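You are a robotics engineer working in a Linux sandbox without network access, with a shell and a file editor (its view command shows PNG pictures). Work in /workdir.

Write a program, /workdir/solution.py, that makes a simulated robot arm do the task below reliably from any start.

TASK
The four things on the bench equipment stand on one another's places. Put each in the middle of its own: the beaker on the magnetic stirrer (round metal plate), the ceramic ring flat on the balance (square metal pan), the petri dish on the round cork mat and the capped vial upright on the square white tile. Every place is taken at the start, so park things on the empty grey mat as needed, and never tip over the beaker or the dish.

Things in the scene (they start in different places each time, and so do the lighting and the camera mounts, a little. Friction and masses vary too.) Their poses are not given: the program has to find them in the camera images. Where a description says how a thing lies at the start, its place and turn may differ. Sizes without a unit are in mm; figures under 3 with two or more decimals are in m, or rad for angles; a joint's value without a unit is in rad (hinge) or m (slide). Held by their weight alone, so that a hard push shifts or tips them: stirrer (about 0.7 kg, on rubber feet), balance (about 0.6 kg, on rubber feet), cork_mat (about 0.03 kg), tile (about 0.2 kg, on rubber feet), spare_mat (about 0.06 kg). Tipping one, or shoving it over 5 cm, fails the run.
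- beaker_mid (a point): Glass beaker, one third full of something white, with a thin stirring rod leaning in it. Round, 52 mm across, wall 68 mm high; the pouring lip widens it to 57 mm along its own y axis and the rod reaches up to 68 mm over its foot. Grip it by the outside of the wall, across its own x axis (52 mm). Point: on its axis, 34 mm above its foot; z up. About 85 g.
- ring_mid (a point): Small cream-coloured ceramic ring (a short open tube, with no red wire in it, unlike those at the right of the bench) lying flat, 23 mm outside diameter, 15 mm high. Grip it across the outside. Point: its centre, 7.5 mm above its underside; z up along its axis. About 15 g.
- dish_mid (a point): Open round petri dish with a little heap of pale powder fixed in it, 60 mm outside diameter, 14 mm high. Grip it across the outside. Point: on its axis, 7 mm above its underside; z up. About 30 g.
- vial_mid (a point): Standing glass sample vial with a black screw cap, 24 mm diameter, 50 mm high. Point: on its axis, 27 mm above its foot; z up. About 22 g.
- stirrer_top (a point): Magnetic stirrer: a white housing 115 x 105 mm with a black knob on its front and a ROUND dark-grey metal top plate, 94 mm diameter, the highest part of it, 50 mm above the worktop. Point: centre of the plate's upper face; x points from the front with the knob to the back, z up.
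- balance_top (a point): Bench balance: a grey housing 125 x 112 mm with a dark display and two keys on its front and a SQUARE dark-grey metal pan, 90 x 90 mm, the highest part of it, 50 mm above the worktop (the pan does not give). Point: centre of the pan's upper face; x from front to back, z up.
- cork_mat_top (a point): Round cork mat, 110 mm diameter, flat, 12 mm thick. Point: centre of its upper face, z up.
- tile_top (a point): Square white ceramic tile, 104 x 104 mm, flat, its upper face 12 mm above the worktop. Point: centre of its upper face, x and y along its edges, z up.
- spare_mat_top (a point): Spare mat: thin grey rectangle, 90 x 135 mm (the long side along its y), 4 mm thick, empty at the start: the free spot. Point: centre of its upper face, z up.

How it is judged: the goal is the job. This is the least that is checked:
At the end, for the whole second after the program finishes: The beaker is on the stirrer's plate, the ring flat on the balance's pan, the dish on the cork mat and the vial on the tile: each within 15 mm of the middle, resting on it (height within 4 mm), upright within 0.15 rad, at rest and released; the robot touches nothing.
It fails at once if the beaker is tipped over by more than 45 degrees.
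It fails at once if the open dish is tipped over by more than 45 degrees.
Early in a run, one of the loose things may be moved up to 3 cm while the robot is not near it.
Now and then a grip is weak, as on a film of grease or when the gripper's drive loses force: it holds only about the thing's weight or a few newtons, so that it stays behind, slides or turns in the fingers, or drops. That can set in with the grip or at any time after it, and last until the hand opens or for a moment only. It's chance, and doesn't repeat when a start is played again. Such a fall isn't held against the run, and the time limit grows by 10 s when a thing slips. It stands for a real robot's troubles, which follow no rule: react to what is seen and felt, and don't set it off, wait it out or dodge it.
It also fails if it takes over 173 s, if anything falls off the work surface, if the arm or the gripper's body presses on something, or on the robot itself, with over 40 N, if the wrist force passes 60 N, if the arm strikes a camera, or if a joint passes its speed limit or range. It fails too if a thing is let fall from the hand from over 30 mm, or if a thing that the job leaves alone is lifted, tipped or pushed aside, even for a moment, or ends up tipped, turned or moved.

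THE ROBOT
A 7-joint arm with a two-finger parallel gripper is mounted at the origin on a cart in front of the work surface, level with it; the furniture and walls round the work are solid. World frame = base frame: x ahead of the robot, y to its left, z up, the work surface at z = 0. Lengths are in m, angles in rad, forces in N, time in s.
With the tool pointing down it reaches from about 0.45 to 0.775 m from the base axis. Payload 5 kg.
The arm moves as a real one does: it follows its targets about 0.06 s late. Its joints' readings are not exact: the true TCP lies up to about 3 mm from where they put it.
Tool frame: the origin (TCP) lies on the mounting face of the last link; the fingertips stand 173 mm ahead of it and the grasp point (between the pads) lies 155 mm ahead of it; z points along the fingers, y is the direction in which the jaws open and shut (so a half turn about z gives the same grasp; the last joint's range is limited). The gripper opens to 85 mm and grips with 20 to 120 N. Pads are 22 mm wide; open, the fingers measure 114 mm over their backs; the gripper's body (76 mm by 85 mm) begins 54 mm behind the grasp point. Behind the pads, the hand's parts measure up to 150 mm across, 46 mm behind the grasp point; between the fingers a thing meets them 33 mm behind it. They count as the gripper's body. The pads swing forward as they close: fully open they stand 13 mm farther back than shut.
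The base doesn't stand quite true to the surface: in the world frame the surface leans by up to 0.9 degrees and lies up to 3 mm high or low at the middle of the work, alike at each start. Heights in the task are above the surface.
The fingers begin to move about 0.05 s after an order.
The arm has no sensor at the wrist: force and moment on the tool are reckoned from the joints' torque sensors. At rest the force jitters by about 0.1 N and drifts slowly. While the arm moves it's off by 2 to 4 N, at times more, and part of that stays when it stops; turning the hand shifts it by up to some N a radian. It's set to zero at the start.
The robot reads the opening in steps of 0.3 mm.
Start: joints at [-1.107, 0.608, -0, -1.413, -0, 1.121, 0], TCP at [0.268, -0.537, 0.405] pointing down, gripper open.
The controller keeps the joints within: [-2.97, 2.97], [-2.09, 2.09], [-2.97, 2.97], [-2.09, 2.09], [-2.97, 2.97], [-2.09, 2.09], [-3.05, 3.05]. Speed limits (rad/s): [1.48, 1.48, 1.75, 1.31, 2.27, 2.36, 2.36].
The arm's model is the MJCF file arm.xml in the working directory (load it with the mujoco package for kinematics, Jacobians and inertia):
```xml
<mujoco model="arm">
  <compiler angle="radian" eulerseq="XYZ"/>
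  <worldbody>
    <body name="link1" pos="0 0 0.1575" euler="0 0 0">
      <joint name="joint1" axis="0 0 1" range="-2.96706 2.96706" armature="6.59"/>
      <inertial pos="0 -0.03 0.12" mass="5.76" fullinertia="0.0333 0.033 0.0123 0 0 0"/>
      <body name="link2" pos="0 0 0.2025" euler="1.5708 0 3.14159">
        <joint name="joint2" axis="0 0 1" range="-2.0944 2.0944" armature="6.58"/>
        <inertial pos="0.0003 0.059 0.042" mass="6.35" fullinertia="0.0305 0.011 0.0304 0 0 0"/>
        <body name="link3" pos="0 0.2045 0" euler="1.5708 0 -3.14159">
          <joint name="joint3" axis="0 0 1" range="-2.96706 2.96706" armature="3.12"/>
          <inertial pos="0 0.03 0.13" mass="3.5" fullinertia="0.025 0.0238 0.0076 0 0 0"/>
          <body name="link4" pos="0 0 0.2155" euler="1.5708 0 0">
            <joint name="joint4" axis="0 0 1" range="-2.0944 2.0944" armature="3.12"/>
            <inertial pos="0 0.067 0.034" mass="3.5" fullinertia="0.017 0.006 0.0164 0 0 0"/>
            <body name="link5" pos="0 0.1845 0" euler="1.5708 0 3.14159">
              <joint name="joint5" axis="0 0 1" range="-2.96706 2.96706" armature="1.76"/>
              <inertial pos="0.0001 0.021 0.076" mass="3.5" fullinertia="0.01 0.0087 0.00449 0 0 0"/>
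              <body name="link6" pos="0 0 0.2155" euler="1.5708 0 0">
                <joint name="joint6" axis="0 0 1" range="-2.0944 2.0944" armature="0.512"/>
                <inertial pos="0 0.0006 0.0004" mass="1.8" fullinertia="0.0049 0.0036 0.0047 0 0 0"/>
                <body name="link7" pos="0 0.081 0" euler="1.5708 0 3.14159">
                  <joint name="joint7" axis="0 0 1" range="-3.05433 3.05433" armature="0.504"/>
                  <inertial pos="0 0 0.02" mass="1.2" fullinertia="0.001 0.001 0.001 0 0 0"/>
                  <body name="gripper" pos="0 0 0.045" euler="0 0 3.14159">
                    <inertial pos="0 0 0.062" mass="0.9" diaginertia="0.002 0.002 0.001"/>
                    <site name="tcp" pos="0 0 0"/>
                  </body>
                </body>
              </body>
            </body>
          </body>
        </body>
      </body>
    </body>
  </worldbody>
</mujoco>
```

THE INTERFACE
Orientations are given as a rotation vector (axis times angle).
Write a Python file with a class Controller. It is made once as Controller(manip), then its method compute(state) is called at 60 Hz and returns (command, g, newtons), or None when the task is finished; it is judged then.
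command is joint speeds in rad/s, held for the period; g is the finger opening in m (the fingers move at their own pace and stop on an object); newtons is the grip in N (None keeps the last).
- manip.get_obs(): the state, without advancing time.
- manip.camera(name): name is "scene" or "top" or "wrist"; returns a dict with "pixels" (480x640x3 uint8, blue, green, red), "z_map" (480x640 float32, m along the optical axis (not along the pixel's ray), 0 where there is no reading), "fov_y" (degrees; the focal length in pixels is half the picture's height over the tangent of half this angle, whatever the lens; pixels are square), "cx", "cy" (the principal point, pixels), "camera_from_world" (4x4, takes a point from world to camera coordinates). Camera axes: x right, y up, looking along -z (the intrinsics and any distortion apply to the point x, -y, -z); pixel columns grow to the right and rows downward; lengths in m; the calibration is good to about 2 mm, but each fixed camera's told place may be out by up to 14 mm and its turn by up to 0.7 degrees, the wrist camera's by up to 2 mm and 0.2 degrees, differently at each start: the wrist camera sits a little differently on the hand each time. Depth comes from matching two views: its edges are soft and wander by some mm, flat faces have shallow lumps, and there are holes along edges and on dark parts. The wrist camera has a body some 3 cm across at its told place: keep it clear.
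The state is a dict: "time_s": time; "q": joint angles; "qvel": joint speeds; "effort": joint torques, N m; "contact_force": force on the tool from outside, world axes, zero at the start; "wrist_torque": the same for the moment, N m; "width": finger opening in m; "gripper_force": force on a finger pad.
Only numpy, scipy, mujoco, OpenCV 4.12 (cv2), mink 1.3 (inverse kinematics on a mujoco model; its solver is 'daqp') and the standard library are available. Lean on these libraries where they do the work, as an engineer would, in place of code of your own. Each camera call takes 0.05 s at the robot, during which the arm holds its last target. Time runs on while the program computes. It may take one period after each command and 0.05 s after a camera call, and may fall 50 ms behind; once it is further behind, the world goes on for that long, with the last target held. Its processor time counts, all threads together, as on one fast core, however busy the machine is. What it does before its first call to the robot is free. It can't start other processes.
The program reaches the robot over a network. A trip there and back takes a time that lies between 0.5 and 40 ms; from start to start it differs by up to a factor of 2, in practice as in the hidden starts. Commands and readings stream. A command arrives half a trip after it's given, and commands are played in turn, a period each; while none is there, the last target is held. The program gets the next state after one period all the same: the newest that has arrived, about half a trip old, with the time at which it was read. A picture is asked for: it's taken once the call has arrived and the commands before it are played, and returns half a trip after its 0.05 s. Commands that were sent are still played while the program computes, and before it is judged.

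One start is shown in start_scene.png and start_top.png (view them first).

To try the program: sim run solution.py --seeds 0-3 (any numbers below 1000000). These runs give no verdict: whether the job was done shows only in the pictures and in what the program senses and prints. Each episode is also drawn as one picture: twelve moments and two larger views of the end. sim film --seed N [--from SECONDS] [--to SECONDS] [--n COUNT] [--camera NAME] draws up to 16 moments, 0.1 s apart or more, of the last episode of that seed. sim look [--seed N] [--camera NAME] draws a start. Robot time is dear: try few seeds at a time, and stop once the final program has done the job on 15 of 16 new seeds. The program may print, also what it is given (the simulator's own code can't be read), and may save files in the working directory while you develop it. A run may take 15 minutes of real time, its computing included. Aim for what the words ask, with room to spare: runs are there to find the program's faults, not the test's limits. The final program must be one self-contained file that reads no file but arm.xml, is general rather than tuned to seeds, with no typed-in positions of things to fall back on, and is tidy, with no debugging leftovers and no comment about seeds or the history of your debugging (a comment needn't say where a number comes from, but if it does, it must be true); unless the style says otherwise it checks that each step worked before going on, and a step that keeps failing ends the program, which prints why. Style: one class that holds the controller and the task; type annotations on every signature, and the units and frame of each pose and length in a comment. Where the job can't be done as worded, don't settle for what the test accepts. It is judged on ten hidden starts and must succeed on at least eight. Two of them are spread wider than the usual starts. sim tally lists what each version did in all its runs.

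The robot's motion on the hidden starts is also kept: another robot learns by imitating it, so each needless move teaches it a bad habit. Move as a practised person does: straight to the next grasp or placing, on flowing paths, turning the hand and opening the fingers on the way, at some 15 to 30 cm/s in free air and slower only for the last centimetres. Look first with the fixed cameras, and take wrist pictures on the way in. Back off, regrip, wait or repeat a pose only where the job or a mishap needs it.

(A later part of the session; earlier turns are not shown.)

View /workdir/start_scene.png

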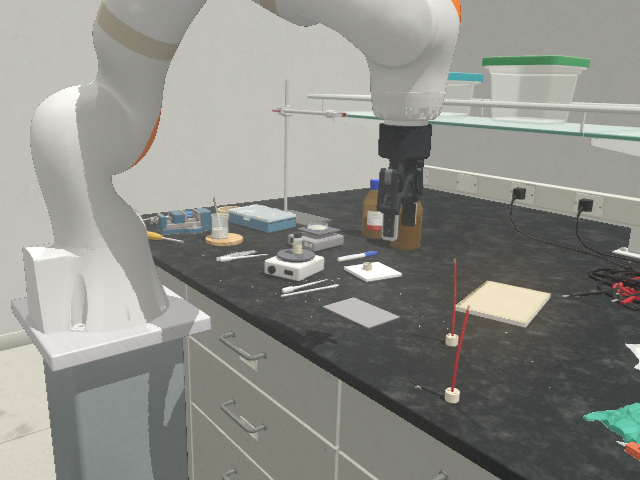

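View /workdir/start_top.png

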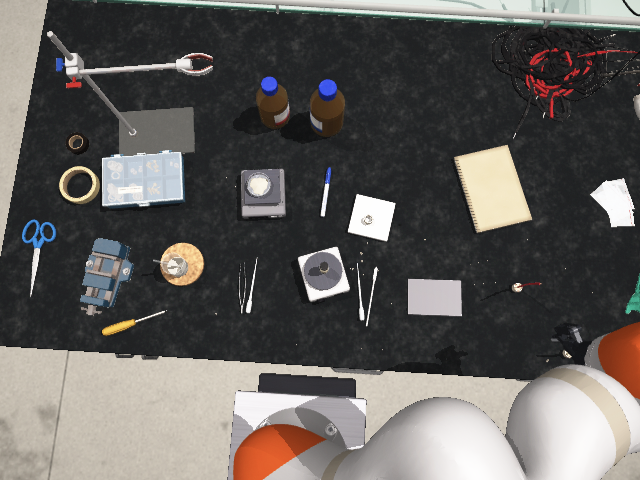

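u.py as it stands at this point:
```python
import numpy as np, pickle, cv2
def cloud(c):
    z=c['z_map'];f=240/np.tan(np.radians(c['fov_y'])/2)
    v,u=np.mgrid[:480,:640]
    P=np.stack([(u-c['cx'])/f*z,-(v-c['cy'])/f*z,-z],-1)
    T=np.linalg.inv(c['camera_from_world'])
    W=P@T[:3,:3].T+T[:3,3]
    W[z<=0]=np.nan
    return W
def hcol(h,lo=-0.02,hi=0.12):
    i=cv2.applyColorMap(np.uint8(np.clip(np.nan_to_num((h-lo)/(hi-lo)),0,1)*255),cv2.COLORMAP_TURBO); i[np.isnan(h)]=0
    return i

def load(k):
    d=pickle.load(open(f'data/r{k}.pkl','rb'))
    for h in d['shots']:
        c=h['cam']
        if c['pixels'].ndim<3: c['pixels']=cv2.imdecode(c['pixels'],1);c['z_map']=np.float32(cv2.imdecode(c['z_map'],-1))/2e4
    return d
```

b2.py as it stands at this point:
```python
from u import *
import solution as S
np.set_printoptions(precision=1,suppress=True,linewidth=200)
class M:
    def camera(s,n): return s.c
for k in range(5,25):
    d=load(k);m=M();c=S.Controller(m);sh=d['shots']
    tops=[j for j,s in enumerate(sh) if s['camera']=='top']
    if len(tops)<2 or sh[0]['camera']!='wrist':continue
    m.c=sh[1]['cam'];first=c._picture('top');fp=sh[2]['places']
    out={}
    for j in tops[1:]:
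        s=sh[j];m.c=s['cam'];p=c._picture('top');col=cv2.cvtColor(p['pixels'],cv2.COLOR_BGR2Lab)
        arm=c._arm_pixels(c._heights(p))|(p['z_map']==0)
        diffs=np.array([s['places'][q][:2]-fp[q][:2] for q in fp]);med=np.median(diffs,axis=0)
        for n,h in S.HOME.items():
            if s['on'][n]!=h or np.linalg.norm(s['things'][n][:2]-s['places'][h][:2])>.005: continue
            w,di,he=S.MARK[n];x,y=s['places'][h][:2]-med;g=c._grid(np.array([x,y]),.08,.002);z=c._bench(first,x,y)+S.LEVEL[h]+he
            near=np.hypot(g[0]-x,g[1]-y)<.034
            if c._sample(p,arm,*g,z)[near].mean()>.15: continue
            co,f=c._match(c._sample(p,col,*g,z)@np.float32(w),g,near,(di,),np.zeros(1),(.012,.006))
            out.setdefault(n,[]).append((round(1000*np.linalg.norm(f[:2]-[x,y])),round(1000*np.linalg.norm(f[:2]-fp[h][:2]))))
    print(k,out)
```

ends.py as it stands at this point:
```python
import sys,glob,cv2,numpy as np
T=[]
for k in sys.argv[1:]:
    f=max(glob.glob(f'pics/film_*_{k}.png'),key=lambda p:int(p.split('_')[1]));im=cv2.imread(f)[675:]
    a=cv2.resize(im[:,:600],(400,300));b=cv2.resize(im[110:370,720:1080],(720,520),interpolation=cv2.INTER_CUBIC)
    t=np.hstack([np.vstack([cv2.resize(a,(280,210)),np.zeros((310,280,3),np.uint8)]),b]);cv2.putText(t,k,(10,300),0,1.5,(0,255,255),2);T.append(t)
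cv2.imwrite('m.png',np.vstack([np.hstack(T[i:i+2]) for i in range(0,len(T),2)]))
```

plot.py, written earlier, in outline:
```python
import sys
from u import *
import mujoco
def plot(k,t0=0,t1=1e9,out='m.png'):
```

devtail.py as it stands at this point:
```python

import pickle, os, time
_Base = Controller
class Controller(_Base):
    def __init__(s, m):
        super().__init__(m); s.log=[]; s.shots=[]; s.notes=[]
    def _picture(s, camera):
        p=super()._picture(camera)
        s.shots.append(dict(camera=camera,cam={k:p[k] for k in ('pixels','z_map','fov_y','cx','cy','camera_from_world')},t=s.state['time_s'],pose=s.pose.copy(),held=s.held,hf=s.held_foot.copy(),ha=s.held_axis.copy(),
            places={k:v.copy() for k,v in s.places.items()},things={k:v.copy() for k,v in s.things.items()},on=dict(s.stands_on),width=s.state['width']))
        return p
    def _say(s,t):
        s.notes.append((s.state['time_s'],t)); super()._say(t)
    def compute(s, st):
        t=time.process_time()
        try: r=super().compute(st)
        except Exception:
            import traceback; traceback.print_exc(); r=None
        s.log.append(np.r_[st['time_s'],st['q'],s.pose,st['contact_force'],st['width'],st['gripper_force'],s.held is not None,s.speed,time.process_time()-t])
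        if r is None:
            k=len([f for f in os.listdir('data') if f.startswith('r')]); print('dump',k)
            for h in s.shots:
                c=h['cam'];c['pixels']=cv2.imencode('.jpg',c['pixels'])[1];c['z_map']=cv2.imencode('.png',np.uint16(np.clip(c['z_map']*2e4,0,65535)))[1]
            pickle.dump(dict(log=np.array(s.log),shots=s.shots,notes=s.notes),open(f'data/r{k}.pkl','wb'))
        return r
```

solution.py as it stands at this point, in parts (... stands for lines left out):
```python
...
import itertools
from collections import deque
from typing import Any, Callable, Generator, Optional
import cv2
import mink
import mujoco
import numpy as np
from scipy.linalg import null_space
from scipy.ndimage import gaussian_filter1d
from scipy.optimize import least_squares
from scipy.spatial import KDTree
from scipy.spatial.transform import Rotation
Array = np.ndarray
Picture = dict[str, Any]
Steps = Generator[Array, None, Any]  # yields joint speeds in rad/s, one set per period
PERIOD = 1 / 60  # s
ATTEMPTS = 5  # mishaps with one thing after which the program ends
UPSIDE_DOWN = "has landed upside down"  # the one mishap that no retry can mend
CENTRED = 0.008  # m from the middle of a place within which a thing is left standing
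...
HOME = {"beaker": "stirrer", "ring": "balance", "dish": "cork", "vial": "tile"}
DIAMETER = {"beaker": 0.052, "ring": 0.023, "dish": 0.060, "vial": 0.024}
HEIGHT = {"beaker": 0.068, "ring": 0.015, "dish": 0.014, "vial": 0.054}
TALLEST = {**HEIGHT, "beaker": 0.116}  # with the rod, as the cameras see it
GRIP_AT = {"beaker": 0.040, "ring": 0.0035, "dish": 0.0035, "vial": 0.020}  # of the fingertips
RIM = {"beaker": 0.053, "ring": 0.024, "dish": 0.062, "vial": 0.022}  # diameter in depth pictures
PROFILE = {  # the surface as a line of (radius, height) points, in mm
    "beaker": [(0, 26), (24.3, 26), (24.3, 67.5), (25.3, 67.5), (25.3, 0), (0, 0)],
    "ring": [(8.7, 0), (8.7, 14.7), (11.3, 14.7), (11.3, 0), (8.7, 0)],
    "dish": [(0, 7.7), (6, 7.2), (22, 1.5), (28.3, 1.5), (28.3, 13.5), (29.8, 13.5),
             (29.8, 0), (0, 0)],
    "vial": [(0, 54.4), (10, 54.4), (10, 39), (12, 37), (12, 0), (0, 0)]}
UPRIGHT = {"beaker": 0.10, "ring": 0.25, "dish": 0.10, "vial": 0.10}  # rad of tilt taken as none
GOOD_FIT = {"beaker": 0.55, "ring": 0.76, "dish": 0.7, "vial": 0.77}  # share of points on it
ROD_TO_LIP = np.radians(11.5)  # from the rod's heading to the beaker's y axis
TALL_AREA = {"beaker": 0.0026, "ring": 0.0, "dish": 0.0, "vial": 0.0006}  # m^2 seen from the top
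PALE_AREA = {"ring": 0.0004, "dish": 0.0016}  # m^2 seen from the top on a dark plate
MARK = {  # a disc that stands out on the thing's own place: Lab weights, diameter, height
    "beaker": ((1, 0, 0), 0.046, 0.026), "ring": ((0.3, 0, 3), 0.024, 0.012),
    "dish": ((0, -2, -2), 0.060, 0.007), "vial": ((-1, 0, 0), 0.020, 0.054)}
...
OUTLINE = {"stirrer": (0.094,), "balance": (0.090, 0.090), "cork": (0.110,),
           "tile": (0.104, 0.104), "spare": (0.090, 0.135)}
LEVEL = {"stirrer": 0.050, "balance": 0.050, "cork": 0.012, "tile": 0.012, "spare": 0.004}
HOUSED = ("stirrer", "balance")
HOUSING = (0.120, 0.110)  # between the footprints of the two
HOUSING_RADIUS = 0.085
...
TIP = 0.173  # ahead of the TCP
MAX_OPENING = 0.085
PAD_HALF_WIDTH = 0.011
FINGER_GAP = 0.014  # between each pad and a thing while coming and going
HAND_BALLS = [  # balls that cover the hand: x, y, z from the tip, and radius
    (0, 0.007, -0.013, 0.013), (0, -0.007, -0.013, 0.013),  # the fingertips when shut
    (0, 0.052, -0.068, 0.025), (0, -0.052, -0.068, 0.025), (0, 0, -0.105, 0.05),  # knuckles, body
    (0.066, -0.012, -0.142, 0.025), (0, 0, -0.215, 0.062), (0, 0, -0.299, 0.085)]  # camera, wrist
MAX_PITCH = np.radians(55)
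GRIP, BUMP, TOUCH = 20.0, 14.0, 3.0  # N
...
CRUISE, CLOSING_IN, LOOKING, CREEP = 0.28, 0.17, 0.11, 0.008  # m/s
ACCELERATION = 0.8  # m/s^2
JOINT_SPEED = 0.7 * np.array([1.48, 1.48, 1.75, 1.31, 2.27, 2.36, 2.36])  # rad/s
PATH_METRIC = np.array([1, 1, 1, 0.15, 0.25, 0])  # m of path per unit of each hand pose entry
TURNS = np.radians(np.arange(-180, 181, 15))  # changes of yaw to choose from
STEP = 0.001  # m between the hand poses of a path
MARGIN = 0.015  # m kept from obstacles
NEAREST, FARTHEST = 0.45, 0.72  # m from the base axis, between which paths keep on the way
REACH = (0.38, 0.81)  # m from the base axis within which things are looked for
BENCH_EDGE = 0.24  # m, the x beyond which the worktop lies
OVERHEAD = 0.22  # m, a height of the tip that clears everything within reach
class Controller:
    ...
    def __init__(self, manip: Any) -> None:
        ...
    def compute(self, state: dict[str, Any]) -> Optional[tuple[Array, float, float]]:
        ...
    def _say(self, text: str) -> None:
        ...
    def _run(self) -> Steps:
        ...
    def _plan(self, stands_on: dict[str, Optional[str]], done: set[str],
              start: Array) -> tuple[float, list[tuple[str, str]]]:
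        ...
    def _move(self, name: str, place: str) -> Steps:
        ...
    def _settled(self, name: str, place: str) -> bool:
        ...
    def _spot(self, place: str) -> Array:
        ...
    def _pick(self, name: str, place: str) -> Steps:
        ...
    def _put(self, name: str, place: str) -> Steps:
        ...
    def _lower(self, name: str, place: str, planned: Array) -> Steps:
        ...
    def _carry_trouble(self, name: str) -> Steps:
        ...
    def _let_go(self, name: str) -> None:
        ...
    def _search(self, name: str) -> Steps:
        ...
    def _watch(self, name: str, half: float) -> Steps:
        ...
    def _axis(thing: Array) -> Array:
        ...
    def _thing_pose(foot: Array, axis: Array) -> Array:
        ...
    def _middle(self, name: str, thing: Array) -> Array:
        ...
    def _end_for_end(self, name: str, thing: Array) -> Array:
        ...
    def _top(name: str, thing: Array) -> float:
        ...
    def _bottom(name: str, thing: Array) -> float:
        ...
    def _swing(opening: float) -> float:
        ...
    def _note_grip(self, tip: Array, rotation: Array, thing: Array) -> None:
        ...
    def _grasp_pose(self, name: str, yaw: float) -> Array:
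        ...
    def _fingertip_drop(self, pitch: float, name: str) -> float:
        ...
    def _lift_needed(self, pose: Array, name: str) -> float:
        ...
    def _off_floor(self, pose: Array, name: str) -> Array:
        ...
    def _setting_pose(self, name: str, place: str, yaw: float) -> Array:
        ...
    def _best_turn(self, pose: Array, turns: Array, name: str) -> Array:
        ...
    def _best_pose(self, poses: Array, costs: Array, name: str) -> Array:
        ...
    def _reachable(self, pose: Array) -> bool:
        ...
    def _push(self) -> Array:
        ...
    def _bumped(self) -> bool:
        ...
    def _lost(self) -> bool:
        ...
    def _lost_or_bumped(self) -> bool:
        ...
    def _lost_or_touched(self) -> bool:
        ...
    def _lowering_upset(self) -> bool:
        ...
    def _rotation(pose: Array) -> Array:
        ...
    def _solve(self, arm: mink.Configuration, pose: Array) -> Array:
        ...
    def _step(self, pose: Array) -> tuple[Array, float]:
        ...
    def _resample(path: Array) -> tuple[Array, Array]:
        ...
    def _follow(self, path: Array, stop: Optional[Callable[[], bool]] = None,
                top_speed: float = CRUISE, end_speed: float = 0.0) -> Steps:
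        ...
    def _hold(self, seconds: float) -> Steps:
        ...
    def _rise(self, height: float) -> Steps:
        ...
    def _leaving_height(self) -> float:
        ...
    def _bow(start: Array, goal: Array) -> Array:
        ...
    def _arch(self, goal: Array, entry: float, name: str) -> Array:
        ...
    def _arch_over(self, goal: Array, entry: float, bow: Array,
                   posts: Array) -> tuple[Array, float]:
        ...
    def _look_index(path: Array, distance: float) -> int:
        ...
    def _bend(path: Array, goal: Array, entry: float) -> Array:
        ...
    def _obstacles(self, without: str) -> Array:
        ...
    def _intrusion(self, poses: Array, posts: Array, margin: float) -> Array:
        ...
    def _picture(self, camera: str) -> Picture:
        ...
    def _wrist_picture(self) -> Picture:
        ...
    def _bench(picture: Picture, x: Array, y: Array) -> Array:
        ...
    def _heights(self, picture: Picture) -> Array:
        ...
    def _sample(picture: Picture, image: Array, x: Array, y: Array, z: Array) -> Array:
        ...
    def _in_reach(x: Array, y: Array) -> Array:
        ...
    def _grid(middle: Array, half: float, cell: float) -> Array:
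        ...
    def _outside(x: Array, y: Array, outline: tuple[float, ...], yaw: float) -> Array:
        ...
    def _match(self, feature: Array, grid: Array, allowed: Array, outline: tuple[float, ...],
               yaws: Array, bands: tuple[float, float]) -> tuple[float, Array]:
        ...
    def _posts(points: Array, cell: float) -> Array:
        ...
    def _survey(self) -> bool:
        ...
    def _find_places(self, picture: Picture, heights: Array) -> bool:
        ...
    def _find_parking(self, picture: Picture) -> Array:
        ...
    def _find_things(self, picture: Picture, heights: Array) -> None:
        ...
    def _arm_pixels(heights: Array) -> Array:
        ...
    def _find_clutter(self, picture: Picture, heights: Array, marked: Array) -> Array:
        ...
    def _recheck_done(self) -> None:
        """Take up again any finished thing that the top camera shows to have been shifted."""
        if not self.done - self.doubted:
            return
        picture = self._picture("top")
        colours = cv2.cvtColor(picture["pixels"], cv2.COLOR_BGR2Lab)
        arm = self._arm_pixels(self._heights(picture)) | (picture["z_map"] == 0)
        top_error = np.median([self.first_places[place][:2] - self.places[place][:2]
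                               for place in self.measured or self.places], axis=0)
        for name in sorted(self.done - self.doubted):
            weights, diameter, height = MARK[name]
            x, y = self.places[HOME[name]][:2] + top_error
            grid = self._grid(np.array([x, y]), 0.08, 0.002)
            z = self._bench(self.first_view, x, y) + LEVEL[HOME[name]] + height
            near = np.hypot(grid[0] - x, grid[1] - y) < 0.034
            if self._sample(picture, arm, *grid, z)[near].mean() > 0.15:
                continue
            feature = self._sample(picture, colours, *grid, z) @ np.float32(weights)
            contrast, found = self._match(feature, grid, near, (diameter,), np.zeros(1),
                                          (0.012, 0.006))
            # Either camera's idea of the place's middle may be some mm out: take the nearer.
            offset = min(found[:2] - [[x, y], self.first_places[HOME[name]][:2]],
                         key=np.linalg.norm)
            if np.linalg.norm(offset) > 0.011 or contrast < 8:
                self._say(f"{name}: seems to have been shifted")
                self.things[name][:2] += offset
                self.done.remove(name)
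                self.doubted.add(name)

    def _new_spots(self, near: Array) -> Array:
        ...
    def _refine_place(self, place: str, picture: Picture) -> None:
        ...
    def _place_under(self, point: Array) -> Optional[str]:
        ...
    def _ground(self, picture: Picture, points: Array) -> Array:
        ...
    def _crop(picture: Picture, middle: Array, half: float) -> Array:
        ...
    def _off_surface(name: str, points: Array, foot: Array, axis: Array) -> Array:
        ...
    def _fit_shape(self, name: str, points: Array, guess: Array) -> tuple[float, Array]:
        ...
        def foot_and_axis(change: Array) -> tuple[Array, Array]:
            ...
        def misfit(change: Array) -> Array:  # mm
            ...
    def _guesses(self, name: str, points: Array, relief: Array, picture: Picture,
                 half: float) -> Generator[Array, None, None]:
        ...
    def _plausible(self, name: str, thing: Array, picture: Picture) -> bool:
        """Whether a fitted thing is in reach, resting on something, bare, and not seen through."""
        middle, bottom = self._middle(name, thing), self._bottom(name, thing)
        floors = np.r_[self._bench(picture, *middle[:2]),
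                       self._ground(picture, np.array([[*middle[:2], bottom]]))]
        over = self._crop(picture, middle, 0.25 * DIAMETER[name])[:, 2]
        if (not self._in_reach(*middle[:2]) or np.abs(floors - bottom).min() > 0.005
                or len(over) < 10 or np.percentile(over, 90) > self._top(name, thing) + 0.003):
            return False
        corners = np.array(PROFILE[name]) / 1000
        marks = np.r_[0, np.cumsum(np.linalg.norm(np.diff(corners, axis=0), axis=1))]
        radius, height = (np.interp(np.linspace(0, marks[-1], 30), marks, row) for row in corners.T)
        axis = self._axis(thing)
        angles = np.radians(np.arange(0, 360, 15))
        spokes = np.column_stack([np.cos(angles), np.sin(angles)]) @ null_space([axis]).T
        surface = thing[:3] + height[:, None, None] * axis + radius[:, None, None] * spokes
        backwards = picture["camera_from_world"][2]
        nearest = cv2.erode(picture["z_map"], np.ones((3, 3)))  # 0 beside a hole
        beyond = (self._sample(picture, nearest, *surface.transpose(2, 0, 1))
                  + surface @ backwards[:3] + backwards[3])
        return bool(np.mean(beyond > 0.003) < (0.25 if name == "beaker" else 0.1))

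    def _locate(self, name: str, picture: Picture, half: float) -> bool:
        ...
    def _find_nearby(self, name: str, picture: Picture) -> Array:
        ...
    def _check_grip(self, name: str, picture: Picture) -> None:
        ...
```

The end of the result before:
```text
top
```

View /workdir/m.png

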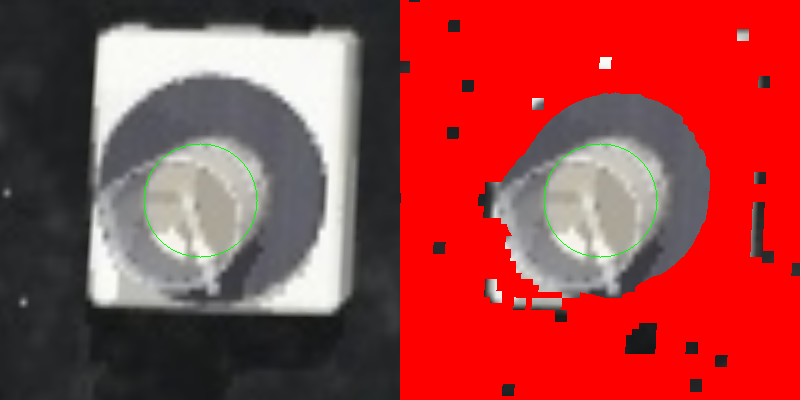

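```bash
cd /workdir && python - <<'E'
for f in ('solution.py','dbg.py'):
    s=open(f).read()
    old=s[s.index("            weights, diameter, height = MARK[name]\n"):s.index("            contrast, found = self._match(feature, grid, near, (diameter,)")]
    new='''            place, (weights, diameter, height) = HOME[name], MARK[name]
            x, y, _, yaw = self.places[place] + np.r_[top_error, 0, 0]
            grid = self._grid(np.array([x, y]), 0.08, 0.002)
            z = self._bench(self.first_view, x, y) + LEVEL[place] + height
            near = np.hypot(grid[0] - x, grid[1] - y) < 0.034
            if self._sample(picture, arm, *grid, z)[near].mean() > 0.15:
                continue
            feature = self._sample(picture, colours, *grid, z) @ np.float32(weights)
            seen_x, seen_y, _ = cv2.split(self._sample(picture, picture["points"], *grid, z))
            beyond = self._outside(seen_x - x, seen_y - y, OUTLINE[place], yaw)
            feature[beyond > -0.006] = np.median(feature[beyond < -0.006])  # hides the housing
'''
    s=s.replace(old,new).replace('''            offset = min(found[:2] - [[x, y], self.first_places[HOME[name]][:2]],
                         key=np.linalg.norm)
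''','''            offset = min(found[:2] - [[x, y], self.first_places[place][:2]], key=np.linalg.norm)
''')
    open(f,'w').write(s)
E
cat > b2.py <<'E'
from u import *
import dbg as S
class M:
    def camera(s,n): return s.c
for k in range(5,26):
    d=load(k);m=M();c=S.Controller(m);sh=d['shots']
    tops=[j for j,s in enumerate(sh) if s['camera']=='top']
    if len(tops)<2 or sh[0]['camera']!='wrist':continue
    m.c=sh[1]['cam'];c.first_view=c._picture('top');fp=sh[2]['places'];out=[];out2=[]
    for j in tops[1:]:
        s=sh[j];m.c=s['cam']
        for sft,o in (((0,0),out),((.014,-.016),out2)):
            c._say=lambda t:o.append(t.replace('  DBG recheck ','').replace('.','').replace('seems to have been shifted','!!'))
            e=np.r_[sft,0,0]
            c.places={q:v+e for q,v in s['places'].items()};c.first_places={q:v+e for q,v in fp.items()};c.things={q:v.copy() for q,v in s['things'].items()};c.doubted=set()
            c.done={n for n,h in S.HOME.items() if s['on'][n]==h and np.linalg.norm(s['things'][n][:2]-s['places'][h][:2])<.005}
            c._recheck_done()
    print(k,'; '.join(out),'| shifted caught',sum('!!' in t for t in out2),'of',sum('!!' not in t for t in out2))
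E
python b2.py
```

```text
5 vial 126 [0 0]; ring 21 [-4  2]; vial 125 [0 0]; vial 126 [-0  0]; dish 45 [-1  1]; ring 21 [0 2]; vial 125 [-1  2] | shifted caught 7 of 7
7 ring 20 [ 0 -4]; dish 40 [-5 -2]; ring 18 [ 1 -4]; ring 18 [ 1 -3]; ring 18 [ 1 -3]; vial 122 [-0 -4] | shifted caught 7 of 7
8 beaker 88 [-2  0]; beaker 86 [-2  0]; beaker 88 [-2  0]; ring 17 [0 0] | shifted caught 4 of 4
9 ring 8 [ 2 -4]; vial 112 [-2 -2]; ring 8 [ 2 -4]; ring: !!; vial 111 [-2 -2]; beaker 93 [-2  0]; ring 9 [ 4 -4]; vial 111 [-2 -2] | shifted caught 7 of 7
10 dish 33 [0 0]; ring 18 [ 2 -2]; dish 35 [ 0 -0]; ring 18 [2 0]; beaker 108 [0 0]; ring 16 [ 2 -2] | shifted caught 7 of 7
11 ring 18 [ 0 -4]; ring 19 [ 0 -6]; vial 123 [-1 -1]; beaker 94 [0 0]; ring 17 [ 0 -6]; vial 120 [-1 -1] | shifted caught 6 of 6
12 ring 17 [ 4 -6]; ring 18 [2 0]; dish 45 [-2 -2]; ring 17 [2 0]; vial 122 [-2  0] | shifted caught 6 of 6
13 dish 40 [-3  4]; beaker 65 [1 4]; dish 39 [-1  4]; dish 40 [-2  4]; beaker 67 [0 4]; dish 40 [-2  4]; vial 124 [-2  0] | shifted caught 7 of 7
14 vial 111 [0 0]; beaker 84 [0 2]; ring 18 [2 0]; vial 110 [-0 -1] | shifted caught 4 of 4
15 beaker 98 [ 2 -1]; beaker 98 [ 3 -2]; vial 110 [0 0]; beaker 98 [ 2 -1]; beaker 96 [ 2 -1]; dish 38 [-1  0]; vial 104 [0 0] | shifted caught 6 of 6
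16 beaker 110 [-2 -1]; beaker 110 [-3 -1]; dish 36 [ 0 -2]; beaker 107 [-1 -1]; dish 40 [-0 -2]; dish 39 [-0 -2]; dish 39 [-0 -2]; dish 39 [-0 -2] | shifted caught 9 of 9
17 ring 15 [ 2 -2]; vial 102 [ 1 -2]; ring 16 [4 0]; dish 42 [-2 -1]; ring 17 [ 2 -2]; vial 96 [ 2 -2] | shifted caught 6 of 6
18 vial 112 [-1  0]; vial 115 [0 0]; beaker 75 [3 1]; vial 111 [0 0]; beaker 74 [1 1] | shifted caught 5 of 5
19 dish 48 [0 0]; ring 13 [ 2 -4]; dish 47 [1 2]; ring 12 [ 4 -2]; beaker 96 [ 2 -1]; dish 48 [1 2]; ring 13 [ 4 -2] | shifted caught 7 of 7
20 beaker 88 [2 2]; beaker 88 [2 2]; dish 46 [0 0]; beaker 90 [3 2]; beaker 88 [2 2]; dish 46 [0 0]; vial 121 [0 0] | shifted caught 6 of 6
21 ring 19 [0 0]; vial 130 [ 0 -2]; vial 127 [-3 -3]; beaker 59 [-4  4]; ring 20 [0 0]; vial 128 [-3 -3] | shifted caught 7 of 7
22 dish 40 [1 0]; ring 7 [14  4]; ring: !!; dish 44 [1 0]; ring 9 [4 2] | shifted caught 4 of 4
23 dish 42 [-2  2]; dish 45 [-2  2]; ring 17 [-2  0]; dish 42 [-2  2]; dish 44 [0 0]; beaker 63 [-1 -1]; dish 44 [0 0]; ring 20 [-2  0] | shifted caught 8 of 8
24 ring 17 [ 0 -4]; ring 15 [ 0 -5]; vial 123 [-2 -1]; beaker 100 [0 0]; ring 17 [ 0 -5]; vial 125 [-2 -3] | shifted caught 6 of 6
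25 beaker 55 [0 1] | shifted caught 0 of 0
```

```bash
cd /workdir && python - <<'E'
for f in ('solution.py','dbg.py'):
    s=open(f).read()
    s=s.replace("if np.linalg.norm(offset) > 0.011 or contrast < 8:","if contrast > 12 and np.linalg.norm(offset) > 0.011:")
    s=s.replace("                                          (0.012, 0.006))\n            # Either","                                          (diameter / 4, 0.006))\n            # Either")
    open(f,'w').write(s)
E
python b2.py | cut -c1-230; diff solution.py dbg.py | grep -v DBG
```

```text
5 vial 121 [0 0]; ring 32 [-4  2]; vial 122 [0 2]; vial 123 [-0  2]; dish 46 [-1  1]; ring 31 [0 2]; vial 123 [-1  2] | shifted caught 7 of 7
7 ring 27 [ 0 -4]; dish 42 [-5 -2]; ring 24 [ 1 -4]; ring 24 [ 1 -3]; ring 25 [-2 -3]; vial 119 [-0 -4] | shifted caught 7 of 7
8 beaker 87 [-2  0]; beaker 85 [-2  0]; beaker 87 [-2  0]; ring 22 [-2  0] | shifted caught 4 of 4
9 ring 12 [ 2 -4]; vial 112 [-2 -2]; ring 11 [ 2 -4]; vial 111 [-2 -2]; beaker 92 [-2  0]; ring 12 [ 2 -4]; vial 112 [-2 -2] | shifted caught 5 of 7
10 dish 36 [0 0]; ring 20 [ 2 -4]; dish 37 [ 0 -0]; ring 21 [2 0]; beaker 108 [0 0]; ring 19 [ 2 -2] | shifted caught 7 of 7
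11 ring 21 [ 0 -4]; ring 21 [ 0 -6]; vial 121 [-1 -1]; beaker 93 [0 0]; ring 20 [ 0 -6]; vial 118 [-1 -1] | shifted caught 6 of 6
12 ring 22 [ 4 -6]; ring 24 [2 0]; dish 47 [-2 -2]; ring 22 [2 0]; vial 120 [-2  0] | shifted caught 6 of 6
13 dish 42 [-3  4]; beaker 64 [1 4]; dish 41 [-1  4]; dish 42 [-2  4]; beaker 67 [0 4]; dish 42 [-2  4]; vial 123 [-2  0] | shifted caught 7 of 7
14 vial 109 [0 0]; beaker 84 [0 2]; ring 21 [2 0]; vial 109 [-0 -1] | shifted caught 4 of 4
15 beaker 97 [ 2 -1]; beaker 98 [ 3 -2]; vial 107 [-2 -1]; beaker 97 [ 2 -1]; beaker 96 [ 2 -1]; dish 39 [-1  0]; vial 101 [ 0 -2] | shifted caught 6 of 6
16 beaker 110 [-2 -1]; beaker 109 [-3 -1]; dish 38 [ 0 -2]; beaker 107 [-1 -1]; dish 42 [-0 -2]; dish 41 [-0 -2]; dish 41 [-0 -2]; dish 41 [-0 -2] | shifted caught 9 of 9
17 ring 19 [ 2 -2]; vial 100 [ 1 -2]; ring 19 [4 0]; dish 43 [-2 -1]; ring 21 [ 2 -2]; vial 92 [ 2 -2] | shifted caught 6 of 6
18 vial 109 [-1  0]; vial 113 [0 0]; beaker 74 [3 1]; vial 110 [0 0]; beaker 74 [1 1] | shifted caught 5 of 5
19 dish 50 [0 0]; ring 18 [ 2 -4]; dish 49 [1 2]; ring 17 [ 4 -2]; beaker 96 [ 2 -1]; dish 50 [1 2]; ring 18 [ 4 -2] | shifted caught 7 of 7
20 beaker 88 [2 2]; beaker 88 [2 2]; dish 48 [0 0]; beaker 89 [3 2]; beaker 88 [2 2]; dish 48 [0 0]; vial 120 [0 0] | shifted caught 6 of 6
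21 ring 27 [0 0]; vial 127 [ 0 -2]; vial 124 [-3 -3]; beaker 59 [-4  4]; ring 28 [0 0]; vial 125 [-3 -1] | shifted caught 7 of 7
22 dish 42 [1 0]; ring 11 [2 0]; dish 45 [1 0]; ring 13 [4 0] | shifted caught 3 of 4
23 dish 43 [-2  2]; dish 46 [-2  2]; ring 25 [-4  0]; dish 42 [-2  2]; dish 45 [0 0]; beaker 63 [-1 -1]; dish 45 [0 0]; ring 26 [-2  0] | shifted caught 8 of 8
24 ring 21 [ 0 -4]; ring 19 [ 0 -5]; vial 121 [-2 -3]; beaker 99 [0 0]; ring 21 [ 0 -5]; vial 124 [-4 -3] | shifted caught 6 of 6
25 beaker 55 [0 1] | shifted caught 0 of 0
958a959
1000a1002
1087a1090
1145a1149
1201a1206
```

```bash
cd /workdir && sed -i 's/if contrast > 12 and/if contrast > 8 and/' solution.py dbg.py && python b2.py | grep -c '!!'; awk 'length>100' solution.py; md5sum solution.py; sim run solution.py --seeds 108-111 && python ends.py 108 109 110 111
```

View /workdir/m.png

```text
0
5dee071948158fc892dcead9c2183b1a  solution.py
seed 108: ran (28.53 s, 0.28 s of it while the program computed)
  peaks (forces smoothed over 0.04 s; joint_speed as a share of its limit): {'wrist_N': 9.69, 'joint_speed': 0.69}
  printed:
      0.00 s  beaker to spare
      6.80 s  dish to cork
     12.03 s  ring to balance
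     16.23 s  vial to tile
     20.48 s  beaker to stirrer
     27.23 s  all four things stand on their own places
seed 109: ran (29.26 s, 0.26 s of it while the program computed)
  peaks (forces smoothed over 0.04 s; joint_speed as a share of its limit): {'wrist_N': 17.54, 'joint_speed': 0.71}
  printed:
      0.00 s  vial to spare
      1.50 s  vial: not where it was
      6.74 s  ring to balance
     12.62 s  dish to cork
     17.07 s  beaker to stirrer
     22.11 s  vial to tile
     27.96 s  all four things stand on their own places
seed 110: ran (29.49 s, 0.28 s of it while the program computed)
  peaks (forces smoothed over 0.04 s; joint_speed as a share of its limit): {'wrist_N': 10.83, 'joint_speed': 0.55}
  printed:
      0.00 s  beaker to spare
      5.73 s  dish to cork
     12.52 s  ring to balance
     16.91 s  vial to tile
     21.52 s  beaker to stirrer
     28.19 s  all four things stand on their own places
seed 111: ran (32.38 s, 0.28 s of it while the program computed)
  peaks (forces smoothed over 0.04 s; joint_speed as a share of its limit): {'wrist_N': 13.19, 'joint_speed': 0.7}
  printed:
      0.00 s  beaker to spare
      5.65 s  vial to tile
     12.38 s  beaker to stirrer
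     17.93 s  ring to spare
     22.56 s  dish to cork
     26.67 s  ring to balance
     31.08 s  all four things stand on their own places
seed 108 drawn, picture: /workdir/pics/film_80_108.png
seed 109 drawn, picture: /workdir/pics/film_80_109.png
seed 110 drawn, picture: /workdir/pics/film_80_110.png
seed 111 drawn, picture: /workdir/pics/film_80_111.png
4 run
```

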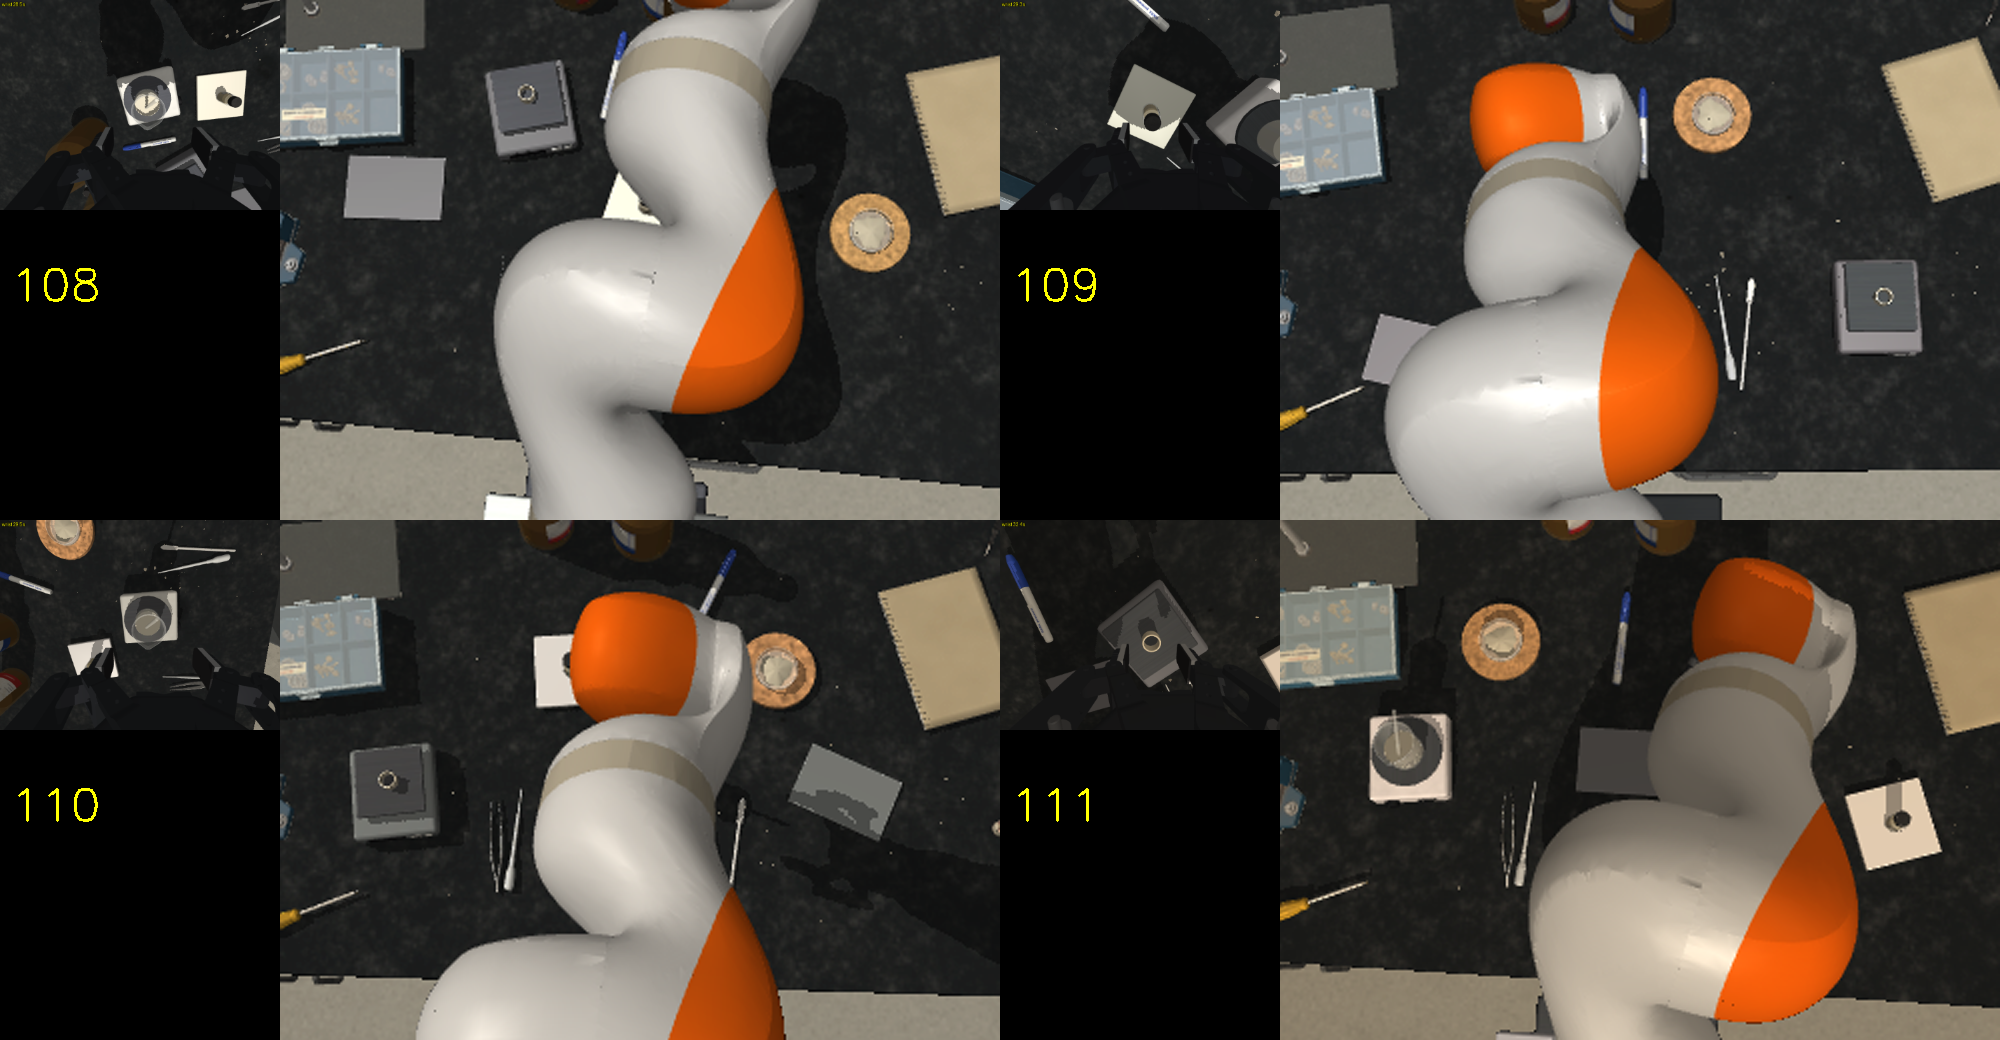

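```bash
cd /workdir && cat dbg.py devtail.py > dev.py && sed -i "s/        if r is None:/        if st['time_s']>2.6: r=None\n        if r is None:/" dev.py && sim run dev.py --seeds 109 && python -c "
from plot import *
shots(26,[1,2,3],full=True)"
```

View /workdir/m2.png

```text
seed 109: ran (3.92 s, 0.26 s of it while the program computed)
  peaks (forces smoothed over 0.04 s; joint_speed as a share of its limit): {'wrist_N': 3.93, 'joint_speed': 0.32}
  printed:
      0.00 s  vial to spare
      1.50 s    DBG balance 1.64 [ 0.5 12.5  0.3]
      1.50 s    DBG vial template 0.0 0.53
      1.50 s    DBG vial fit 0.93 [-1.7  0.6  0.8] tilt 0.03
      1.50 s    DBG vial template 1.6 0.33
      1.50 s    DBG vial fit 0.66 [ 39.1 -52.9 -26.8] tilt 1.54
      1.50 s  vial: not where it was
      1.95 s    DBG balance 1.57 [0.5 0.5 0.1]
      1.95 s    DBG vial template 0.0 0.50
      1.95 s    DBG vial fit 0.91 [-1.4  0.1  1. ] tilt 0.03
      2.25 s    DBG balance 1.55 [-1.   0.5  0.1]
      2.25 s    DBG vial template 0.0 0.88
      2.25 s    DBG vial fit 0.94 [-0.5 -0.1  0.6] tilt 0.02
    dump 26
seed 109 drawn, picture: /workdir/pics/film_81_109.png
1 run
```

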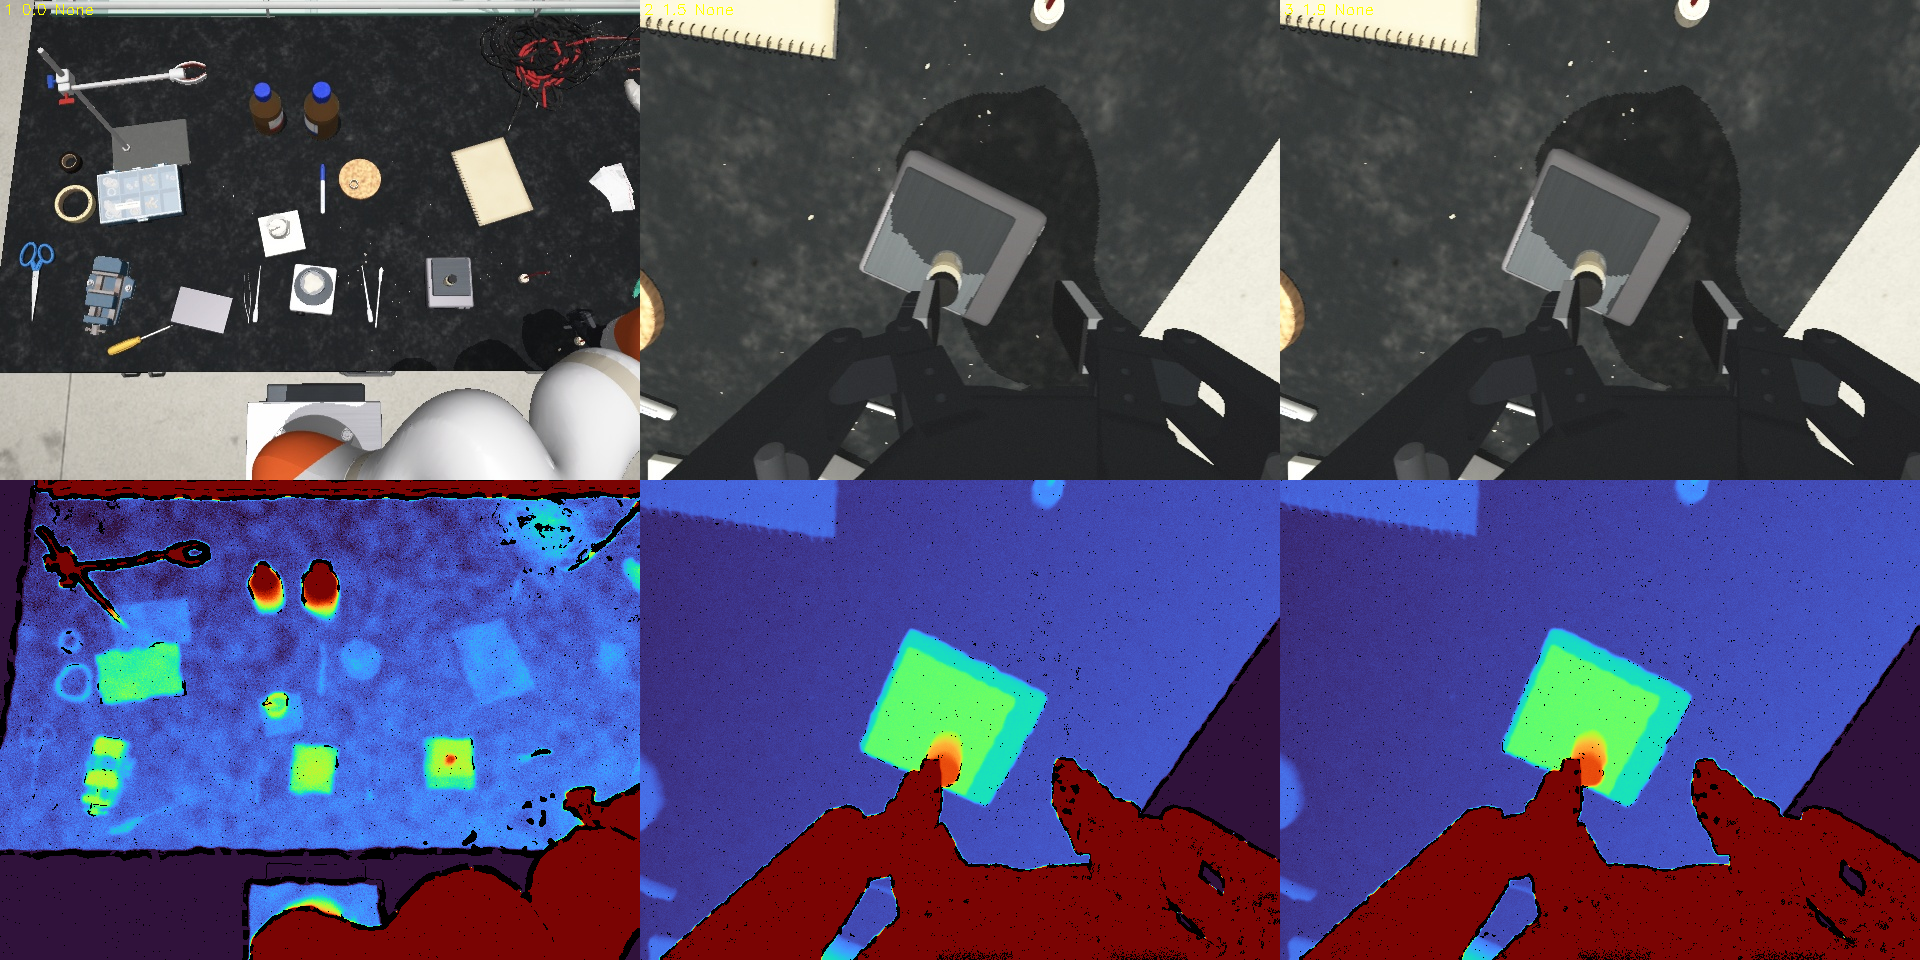

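```bash
cd /workdir && cat > b4.py <<'E'
from u import *
import dbg as S
np.set_printoptions(precision=4,suppress=True,linewidth=200)
class M:
    def camera(s,n): return s.d[n]
d=load(26);m=M();sh=d['shots'];m.d={'wrist':sh[0]['cam'],'top':sh[1]['cam']}
c=S.Controller(m);c.arm.update(d['log'][0,1:8]);c.state={'time_s':0,'width':sh[2]['width']};c._survey()
m.d['wrist']=sh[2]['cam'];p=c._wrist_picture()
o=c._plausible
def pl(name,thing,picture):
    mid=c._middle(name,thing);over=c._crop(picture,mid,.006)[:,2];print(len(over),np.percentile(over,[10,50,75,90,100]) if len(over) else 0,c._top(name,thing),c._bottom(name,thing),c.places['balance'],sh[2]['pose'],mid)
    r=o(name,thing,picture);print(r);return r
c._plausible=pl
print(c._locate('vial',p,.06))
# where the target sits in the tool frame at the looks of all saved runs
R=[]
for k in range(14,27):
    S_=load(k)['shots']
    for a,b in zip(S_[2:],S_[3:]):
        if a['camera']=='wrist' and not a['held'] and b['held']:
            n=b['held'];v=(b['things'][n][:3]+[0,0,S.HEIGHT[n]]-a['pose'][:3])@c._rotation(a['pose']);R.append((n,*np.round(v*1000)))
for n in S.HOME: print(n,[tuple(int(x) for x in r[1:]) for r in R if r[0]==n])
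E
python b4.py
```

```text
  0.00 s    DBG balance 1.64 [ 0.5 12.5  0.3]
  0.00 s    DBG vial template 0.0 0.55
  0.00 s    DBG vial fit 0.93 [-1.7  0.6  0.8] tilt 0.03
211 [0.1047 0.1056 0.1061 0.1098 0.1588] 0.1051269016936514 0.050459803522507514 [ 0.4355 -0.3355  0.0505  0.    ] [ 0.4122 -0.3521  0.1493 -1.107   0.      0.052 ] [ 0.423  -0.3245  0.0778]
False
  0.00 s    DBG vial template 1.6 0.33
  0.00 s    DBG vial fit 0.66 [ 39.3 -53.  -26.7] tilt 1.54
False
beaker [(-7, -6, 78), (13, -92, 80), (-11, -17, 76), (-18, -69, 74), (-10, 11, 82), (-10, -67, 109), (79, -2, 92), (-6, 2, 75), (29, -59, 94), (-13, -16, 75), (-17, 9, 81), (66, -58, 85), (-12, -8, 75), (-4, 0, 76), (-2, 2, 71)]
ring [(-3, -5, 30), (-12, -11, 36), (0, 38, 46), (19, 3, 38), (3, -10, 32), (34, 7, 50), (-7, 9, 34), (36, 12, 47), (30, 24, 44), (-5, 39, 44), (-8, 7, 35), (-28, -13, 51), (-7, -11, 39), (-8, 3, 45), (-8, -8, 47), (13, 36, 46), (-7, -16, 34)]
dish [(-1, 13, 66), (10, 35, 49), (28, -37, 41), (-4, -17, 47), (19, -14, 60), (20, -28, 42), (-6, 11, 31), (0, -12, 50), (-8, -10, 38), (-11, -41, 49), (-11, 1, 40), (-7, -3, 30), (21, -15, 54), (29, -19, 51), (-5, -17, 47), (-2, 8, 49), (-3, 1, 81)]
vial [(20, -2, 1), (28, 0, 28), (-26, 3, 29), (-27, 2, 28), (-7, 7, 35), (-4, -9, 31), (6, -32, 42), (-12, -4, 27), (-8, -9, 45), (27, -42, 29), (48, 24, 28), (-11, -5, 29), (12, 40, 34), (-10, 2, 34), (-7, -40, 44), (-14, -21, 46), (-9, 3, 36)]
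```

```bash
cd /workdir && cat fp.py; python -c "
from u import *
print([n for t,n in load(14)['notes'] if 'DBG' not in n])"; python fp.py | grep -v DBG | tail -15; sed -i 's/np.percentile(over, 90)/np.percentile(over, 65)/' solution.py dbg.py; echo ---; python fp.py | grep -v DBG | tail -15; python b4.py | head -6
```

```text
from off import *
from u import load
import sys,copy,re
tot=0;TR={}
for k in map(int,sys.argv[1:]):
    d=load(k);sh=d['shots'];c=S.Controller(M({'wrist':sh[0]['cam'],'top':sh[1]['cam']}));c.arm.update(d['log'][0,1:8]);c._survey();notes=[];c._say=notes.append
    for i,s in enumerate(sh[2:-1],2):
        if s['camera']!='wrist' or s['held']: continue
        nx=sh[i+1];c.manip.d['wrist']=s['cam'];c.state={'width':s['width'],'time_s':s['t']};p=c._wrist_picture()
        for n in S.HOME:
            c.places=copy.deepcopy(nx['places']);c.things=copy.deepcopy(nx['things']);c.stands_on=dict(nx['on']);c.measured=set(c.places);c.missing={n};true=c.things[n].copy();c.stands_on[n]=None
            c.things[n][:2]=s['pose'][:2];q=dict(p);q['points']=p['points'].copy();q['points'][np.linalg.norm(q['points'][...,:2]-true[:2],axis=2)<S.DIAMETER[n]/2+.02]=np.nan
            notes.clear();tot+=1
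            if np.linalg.norm(true[:2]-s['pose'][:2])<.2:
                if c._locate(n,p,.25) and np.linalg.norm(c.things[n][:3]-true[:3])<.02: TR.setdefault((n,c.things[n][4]>0),[]).append((1,1))
                elif np.linalg.norm(true[:2]-s['pose'][:2])<.08: print('miss',k,i,n,true,[x for x in notes if 'fit' in x])
                c.things[n]=true.copy();c.things[n][:2]=s['pose'][:2];c.stands_on[n]=None;notes.clear()
            if c._locate(n,q,.25): print(k,i,n,'FALSE',c.things[n],[x[6:] for x in notes if 'fit' in x])
print(tot)
for n,v in TR.items(): v=np.array(v);print(n,len(v),np.sort(v[:,0])[:4],np.sort(v[:,1])[-4:],np.median(v,0))
['dish to spare', 'beaker to stirrer', 'vial to tile', 'INJECT vial at [ 0.613  0.02   0.091 -1.339  0.     0.052]', 'vial: slipped from the fingers', 'vial: not yet upright in the middle', 'vial: sits differently in the fingers than expected', 'ring to balance', 'dish to cork', 'dish: sits differently in the fingers than expected', 'all four things stand on their own places']
0
---
0
  0.00 s    DBG balance 1.64 [ 0.5 12.5  0.3]
  0.00 s    DBG vial template 0.0 0.55
  0.00 s    DBG vial fit 0.93 [-1.7  0.6  0.8] tilt 0.03
211 [0.1047 0.1056 0.1061 0.1098 0.1588] 0.1051269016936514 0.050459803522507514 [ 0.4355 -0.3355  0.0505  0.    ] [ 0.4122 -0.3521  0.1493 -1.107   0.      0.052 ] [ 0.423  -0.3245  0.0778]
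True
True
```

```bash
cd /workdir && time python fp.py 14 15 16 17 18 19 20 21 22 23 24 | tail -25; cp solution.py keep.py; sed -i 's/np.percentile(over, 65)/np.percentile(over, 90)/' solution.py; echo "--- with 90"; python fp.py 14 15 16 17 18 19 20 21 22 23 24 | tail -25; cp keep.py solution.py
```

```text
14 8 vial FALSE [0.656 0.171 0.053 0.231 0.   ] []
15 2 vial FALSE [ 0.358 -0.397  0.051  0.464  0.   ] []
miss 15 3 vial [0.382 0.18  0.059 0.464 0.   ] []
16 12 ring FALSE [0.619 0.156 0.015 2.304 0.   ] []
miss 16 18 vial [ 0.659 -0.069  0.09   2.304  0.   ] []
16 18 vial FALSE [ 0.667 -0.164  0.05   2.304  0.   ] []
miss 16 19 vial [ 0.659 -0.069  0.09   2.304  0.   ] []
16 19 vial FALSE [ 0.656 -0.051  0.013  2.96   1.571] []
16 22 vial FALSE [ 0.655 -0.049  0.012  2.957  1.571] []
16 23 vial FALSE [ 0.655 -0.049  0.012  2.953  1.571] []
16 25 vial FALSE [ 0.655 -0.049  0.012  2.954  1.571] []
16 26 vial FALSE [ 0.655 -0.049  0.012  2.948  1.571] []
16 28 vial FALSE [ 0.655 -0.049  0.012  2.939  1.571] []
16 29 vial FALSE [ 0.656 -0.049  0.012  2.952  1.571] []
17 16 ring FALSE [0.434 0.449 0.006 0.464 0.   ] []
17 16 vial FALSE [0.476 0.467 0.011 0.464 0.   ] []
17 22 vial FALSE [0.476 0.467 0.011 0.464 0.   ] []
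18 4 ring FALSE [0.55  0.289 0.013 1.406 0.403] []
21 7 ring FALSE [ 0.595 -0.171  0.005 -0.732  0.657] []
592
('beaker', np.False_) 33 [1 1 1 1] [1 1 1 1] [1. 1.]
('dish', np.False_) 36 [1 1 1 1] [1 1 1 1] [1. 1.]
('vial', np.True_) 12 [1 1 1 1] [1 1 1 1] [1. 1.]
('vial', np.False_) 25 [1 1 1 1] [1 1 1 1] [1. 1.]
('ring', np.False_) 48 [1 1 1 1] [1 1 1 1] [1. 1.]
--- with 90
14 8 vial FALSE [0.656 0.171 0.053 0.231 0.   ] []
15 2 vial FALSE [ 0.358 -0.397  0.051  0.464  0.   ] []
miss 15 3 vial [0.382 0.18  0.059 0.464 0.   ] []
16 12 ring FALSE [0.619 0.156 0.015 2.304 0.   ] []
miss 16 18 vial [ 0.659 -0.069  0.09   2.304  0.   ] []
16 18 vial FALSE [ 0.667 -0.164  0.05   2.304  0.   ] []
miss 16 19 vial [ 0.659 -0.069  0.09   2.304  0.   ] []
16 19 vial FALSE [ 0.656 -0.051  0.013  2.96   1.571] []
16 22 vial FALSE [ 0.655 -0.049  0.012  2.957  1.571] []
16 23 vial FALSE [ 0.655 -0.049  0.012  2.953  1.571] []
16 25 vial FALSE [ 0.655 -0.049  0.012  2.954  1.571] []
16 26 vial FALSE [ 0.655 -0.049  0.012  2.948  1.571] []
16 28 vial FALSE [ 0.655 -0.049  0.012  2.939  1.571] []
16 29 vial FALSE [ 0.656 -0.049  0.012  2.952  1.571] []
17 16 ring FALSE [0.434 0.449 0.006 0.464 0.   ] []
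17 16 vial FALSE [0.476 0.467 0.011 0.464 0.   ] []
17 22 vial FALSE [0.476 0.467 0.011 0.464 0.   ] []
18 4 ring FALSE [0.55  0.289 0.013 1.406 0.403] []
21 7 ring FALSE [ 0.595 -0.171  0.005 -0.732  0.657] []
592
('beaker', np.False_) 33 [1 1 1 1] [1 1 1 1] [1. 1.]
('dish', np.False_) 36 [1 1 1 1] [1 1 1 1] [1. 1.]
('vial', np.True_) 12 [1 1 1 1] [1 1 1 1] [1. 1.]
('vial', np.False_) 25 [1 1 1 1] [1 1 1 1] [1. 1.]
('ring', np.False_) 48 [1 1 1 1] [1 1 1 1] [1. 1.]

real	0m39.535s
user	0m40.071s
sys	0m0.144s
```

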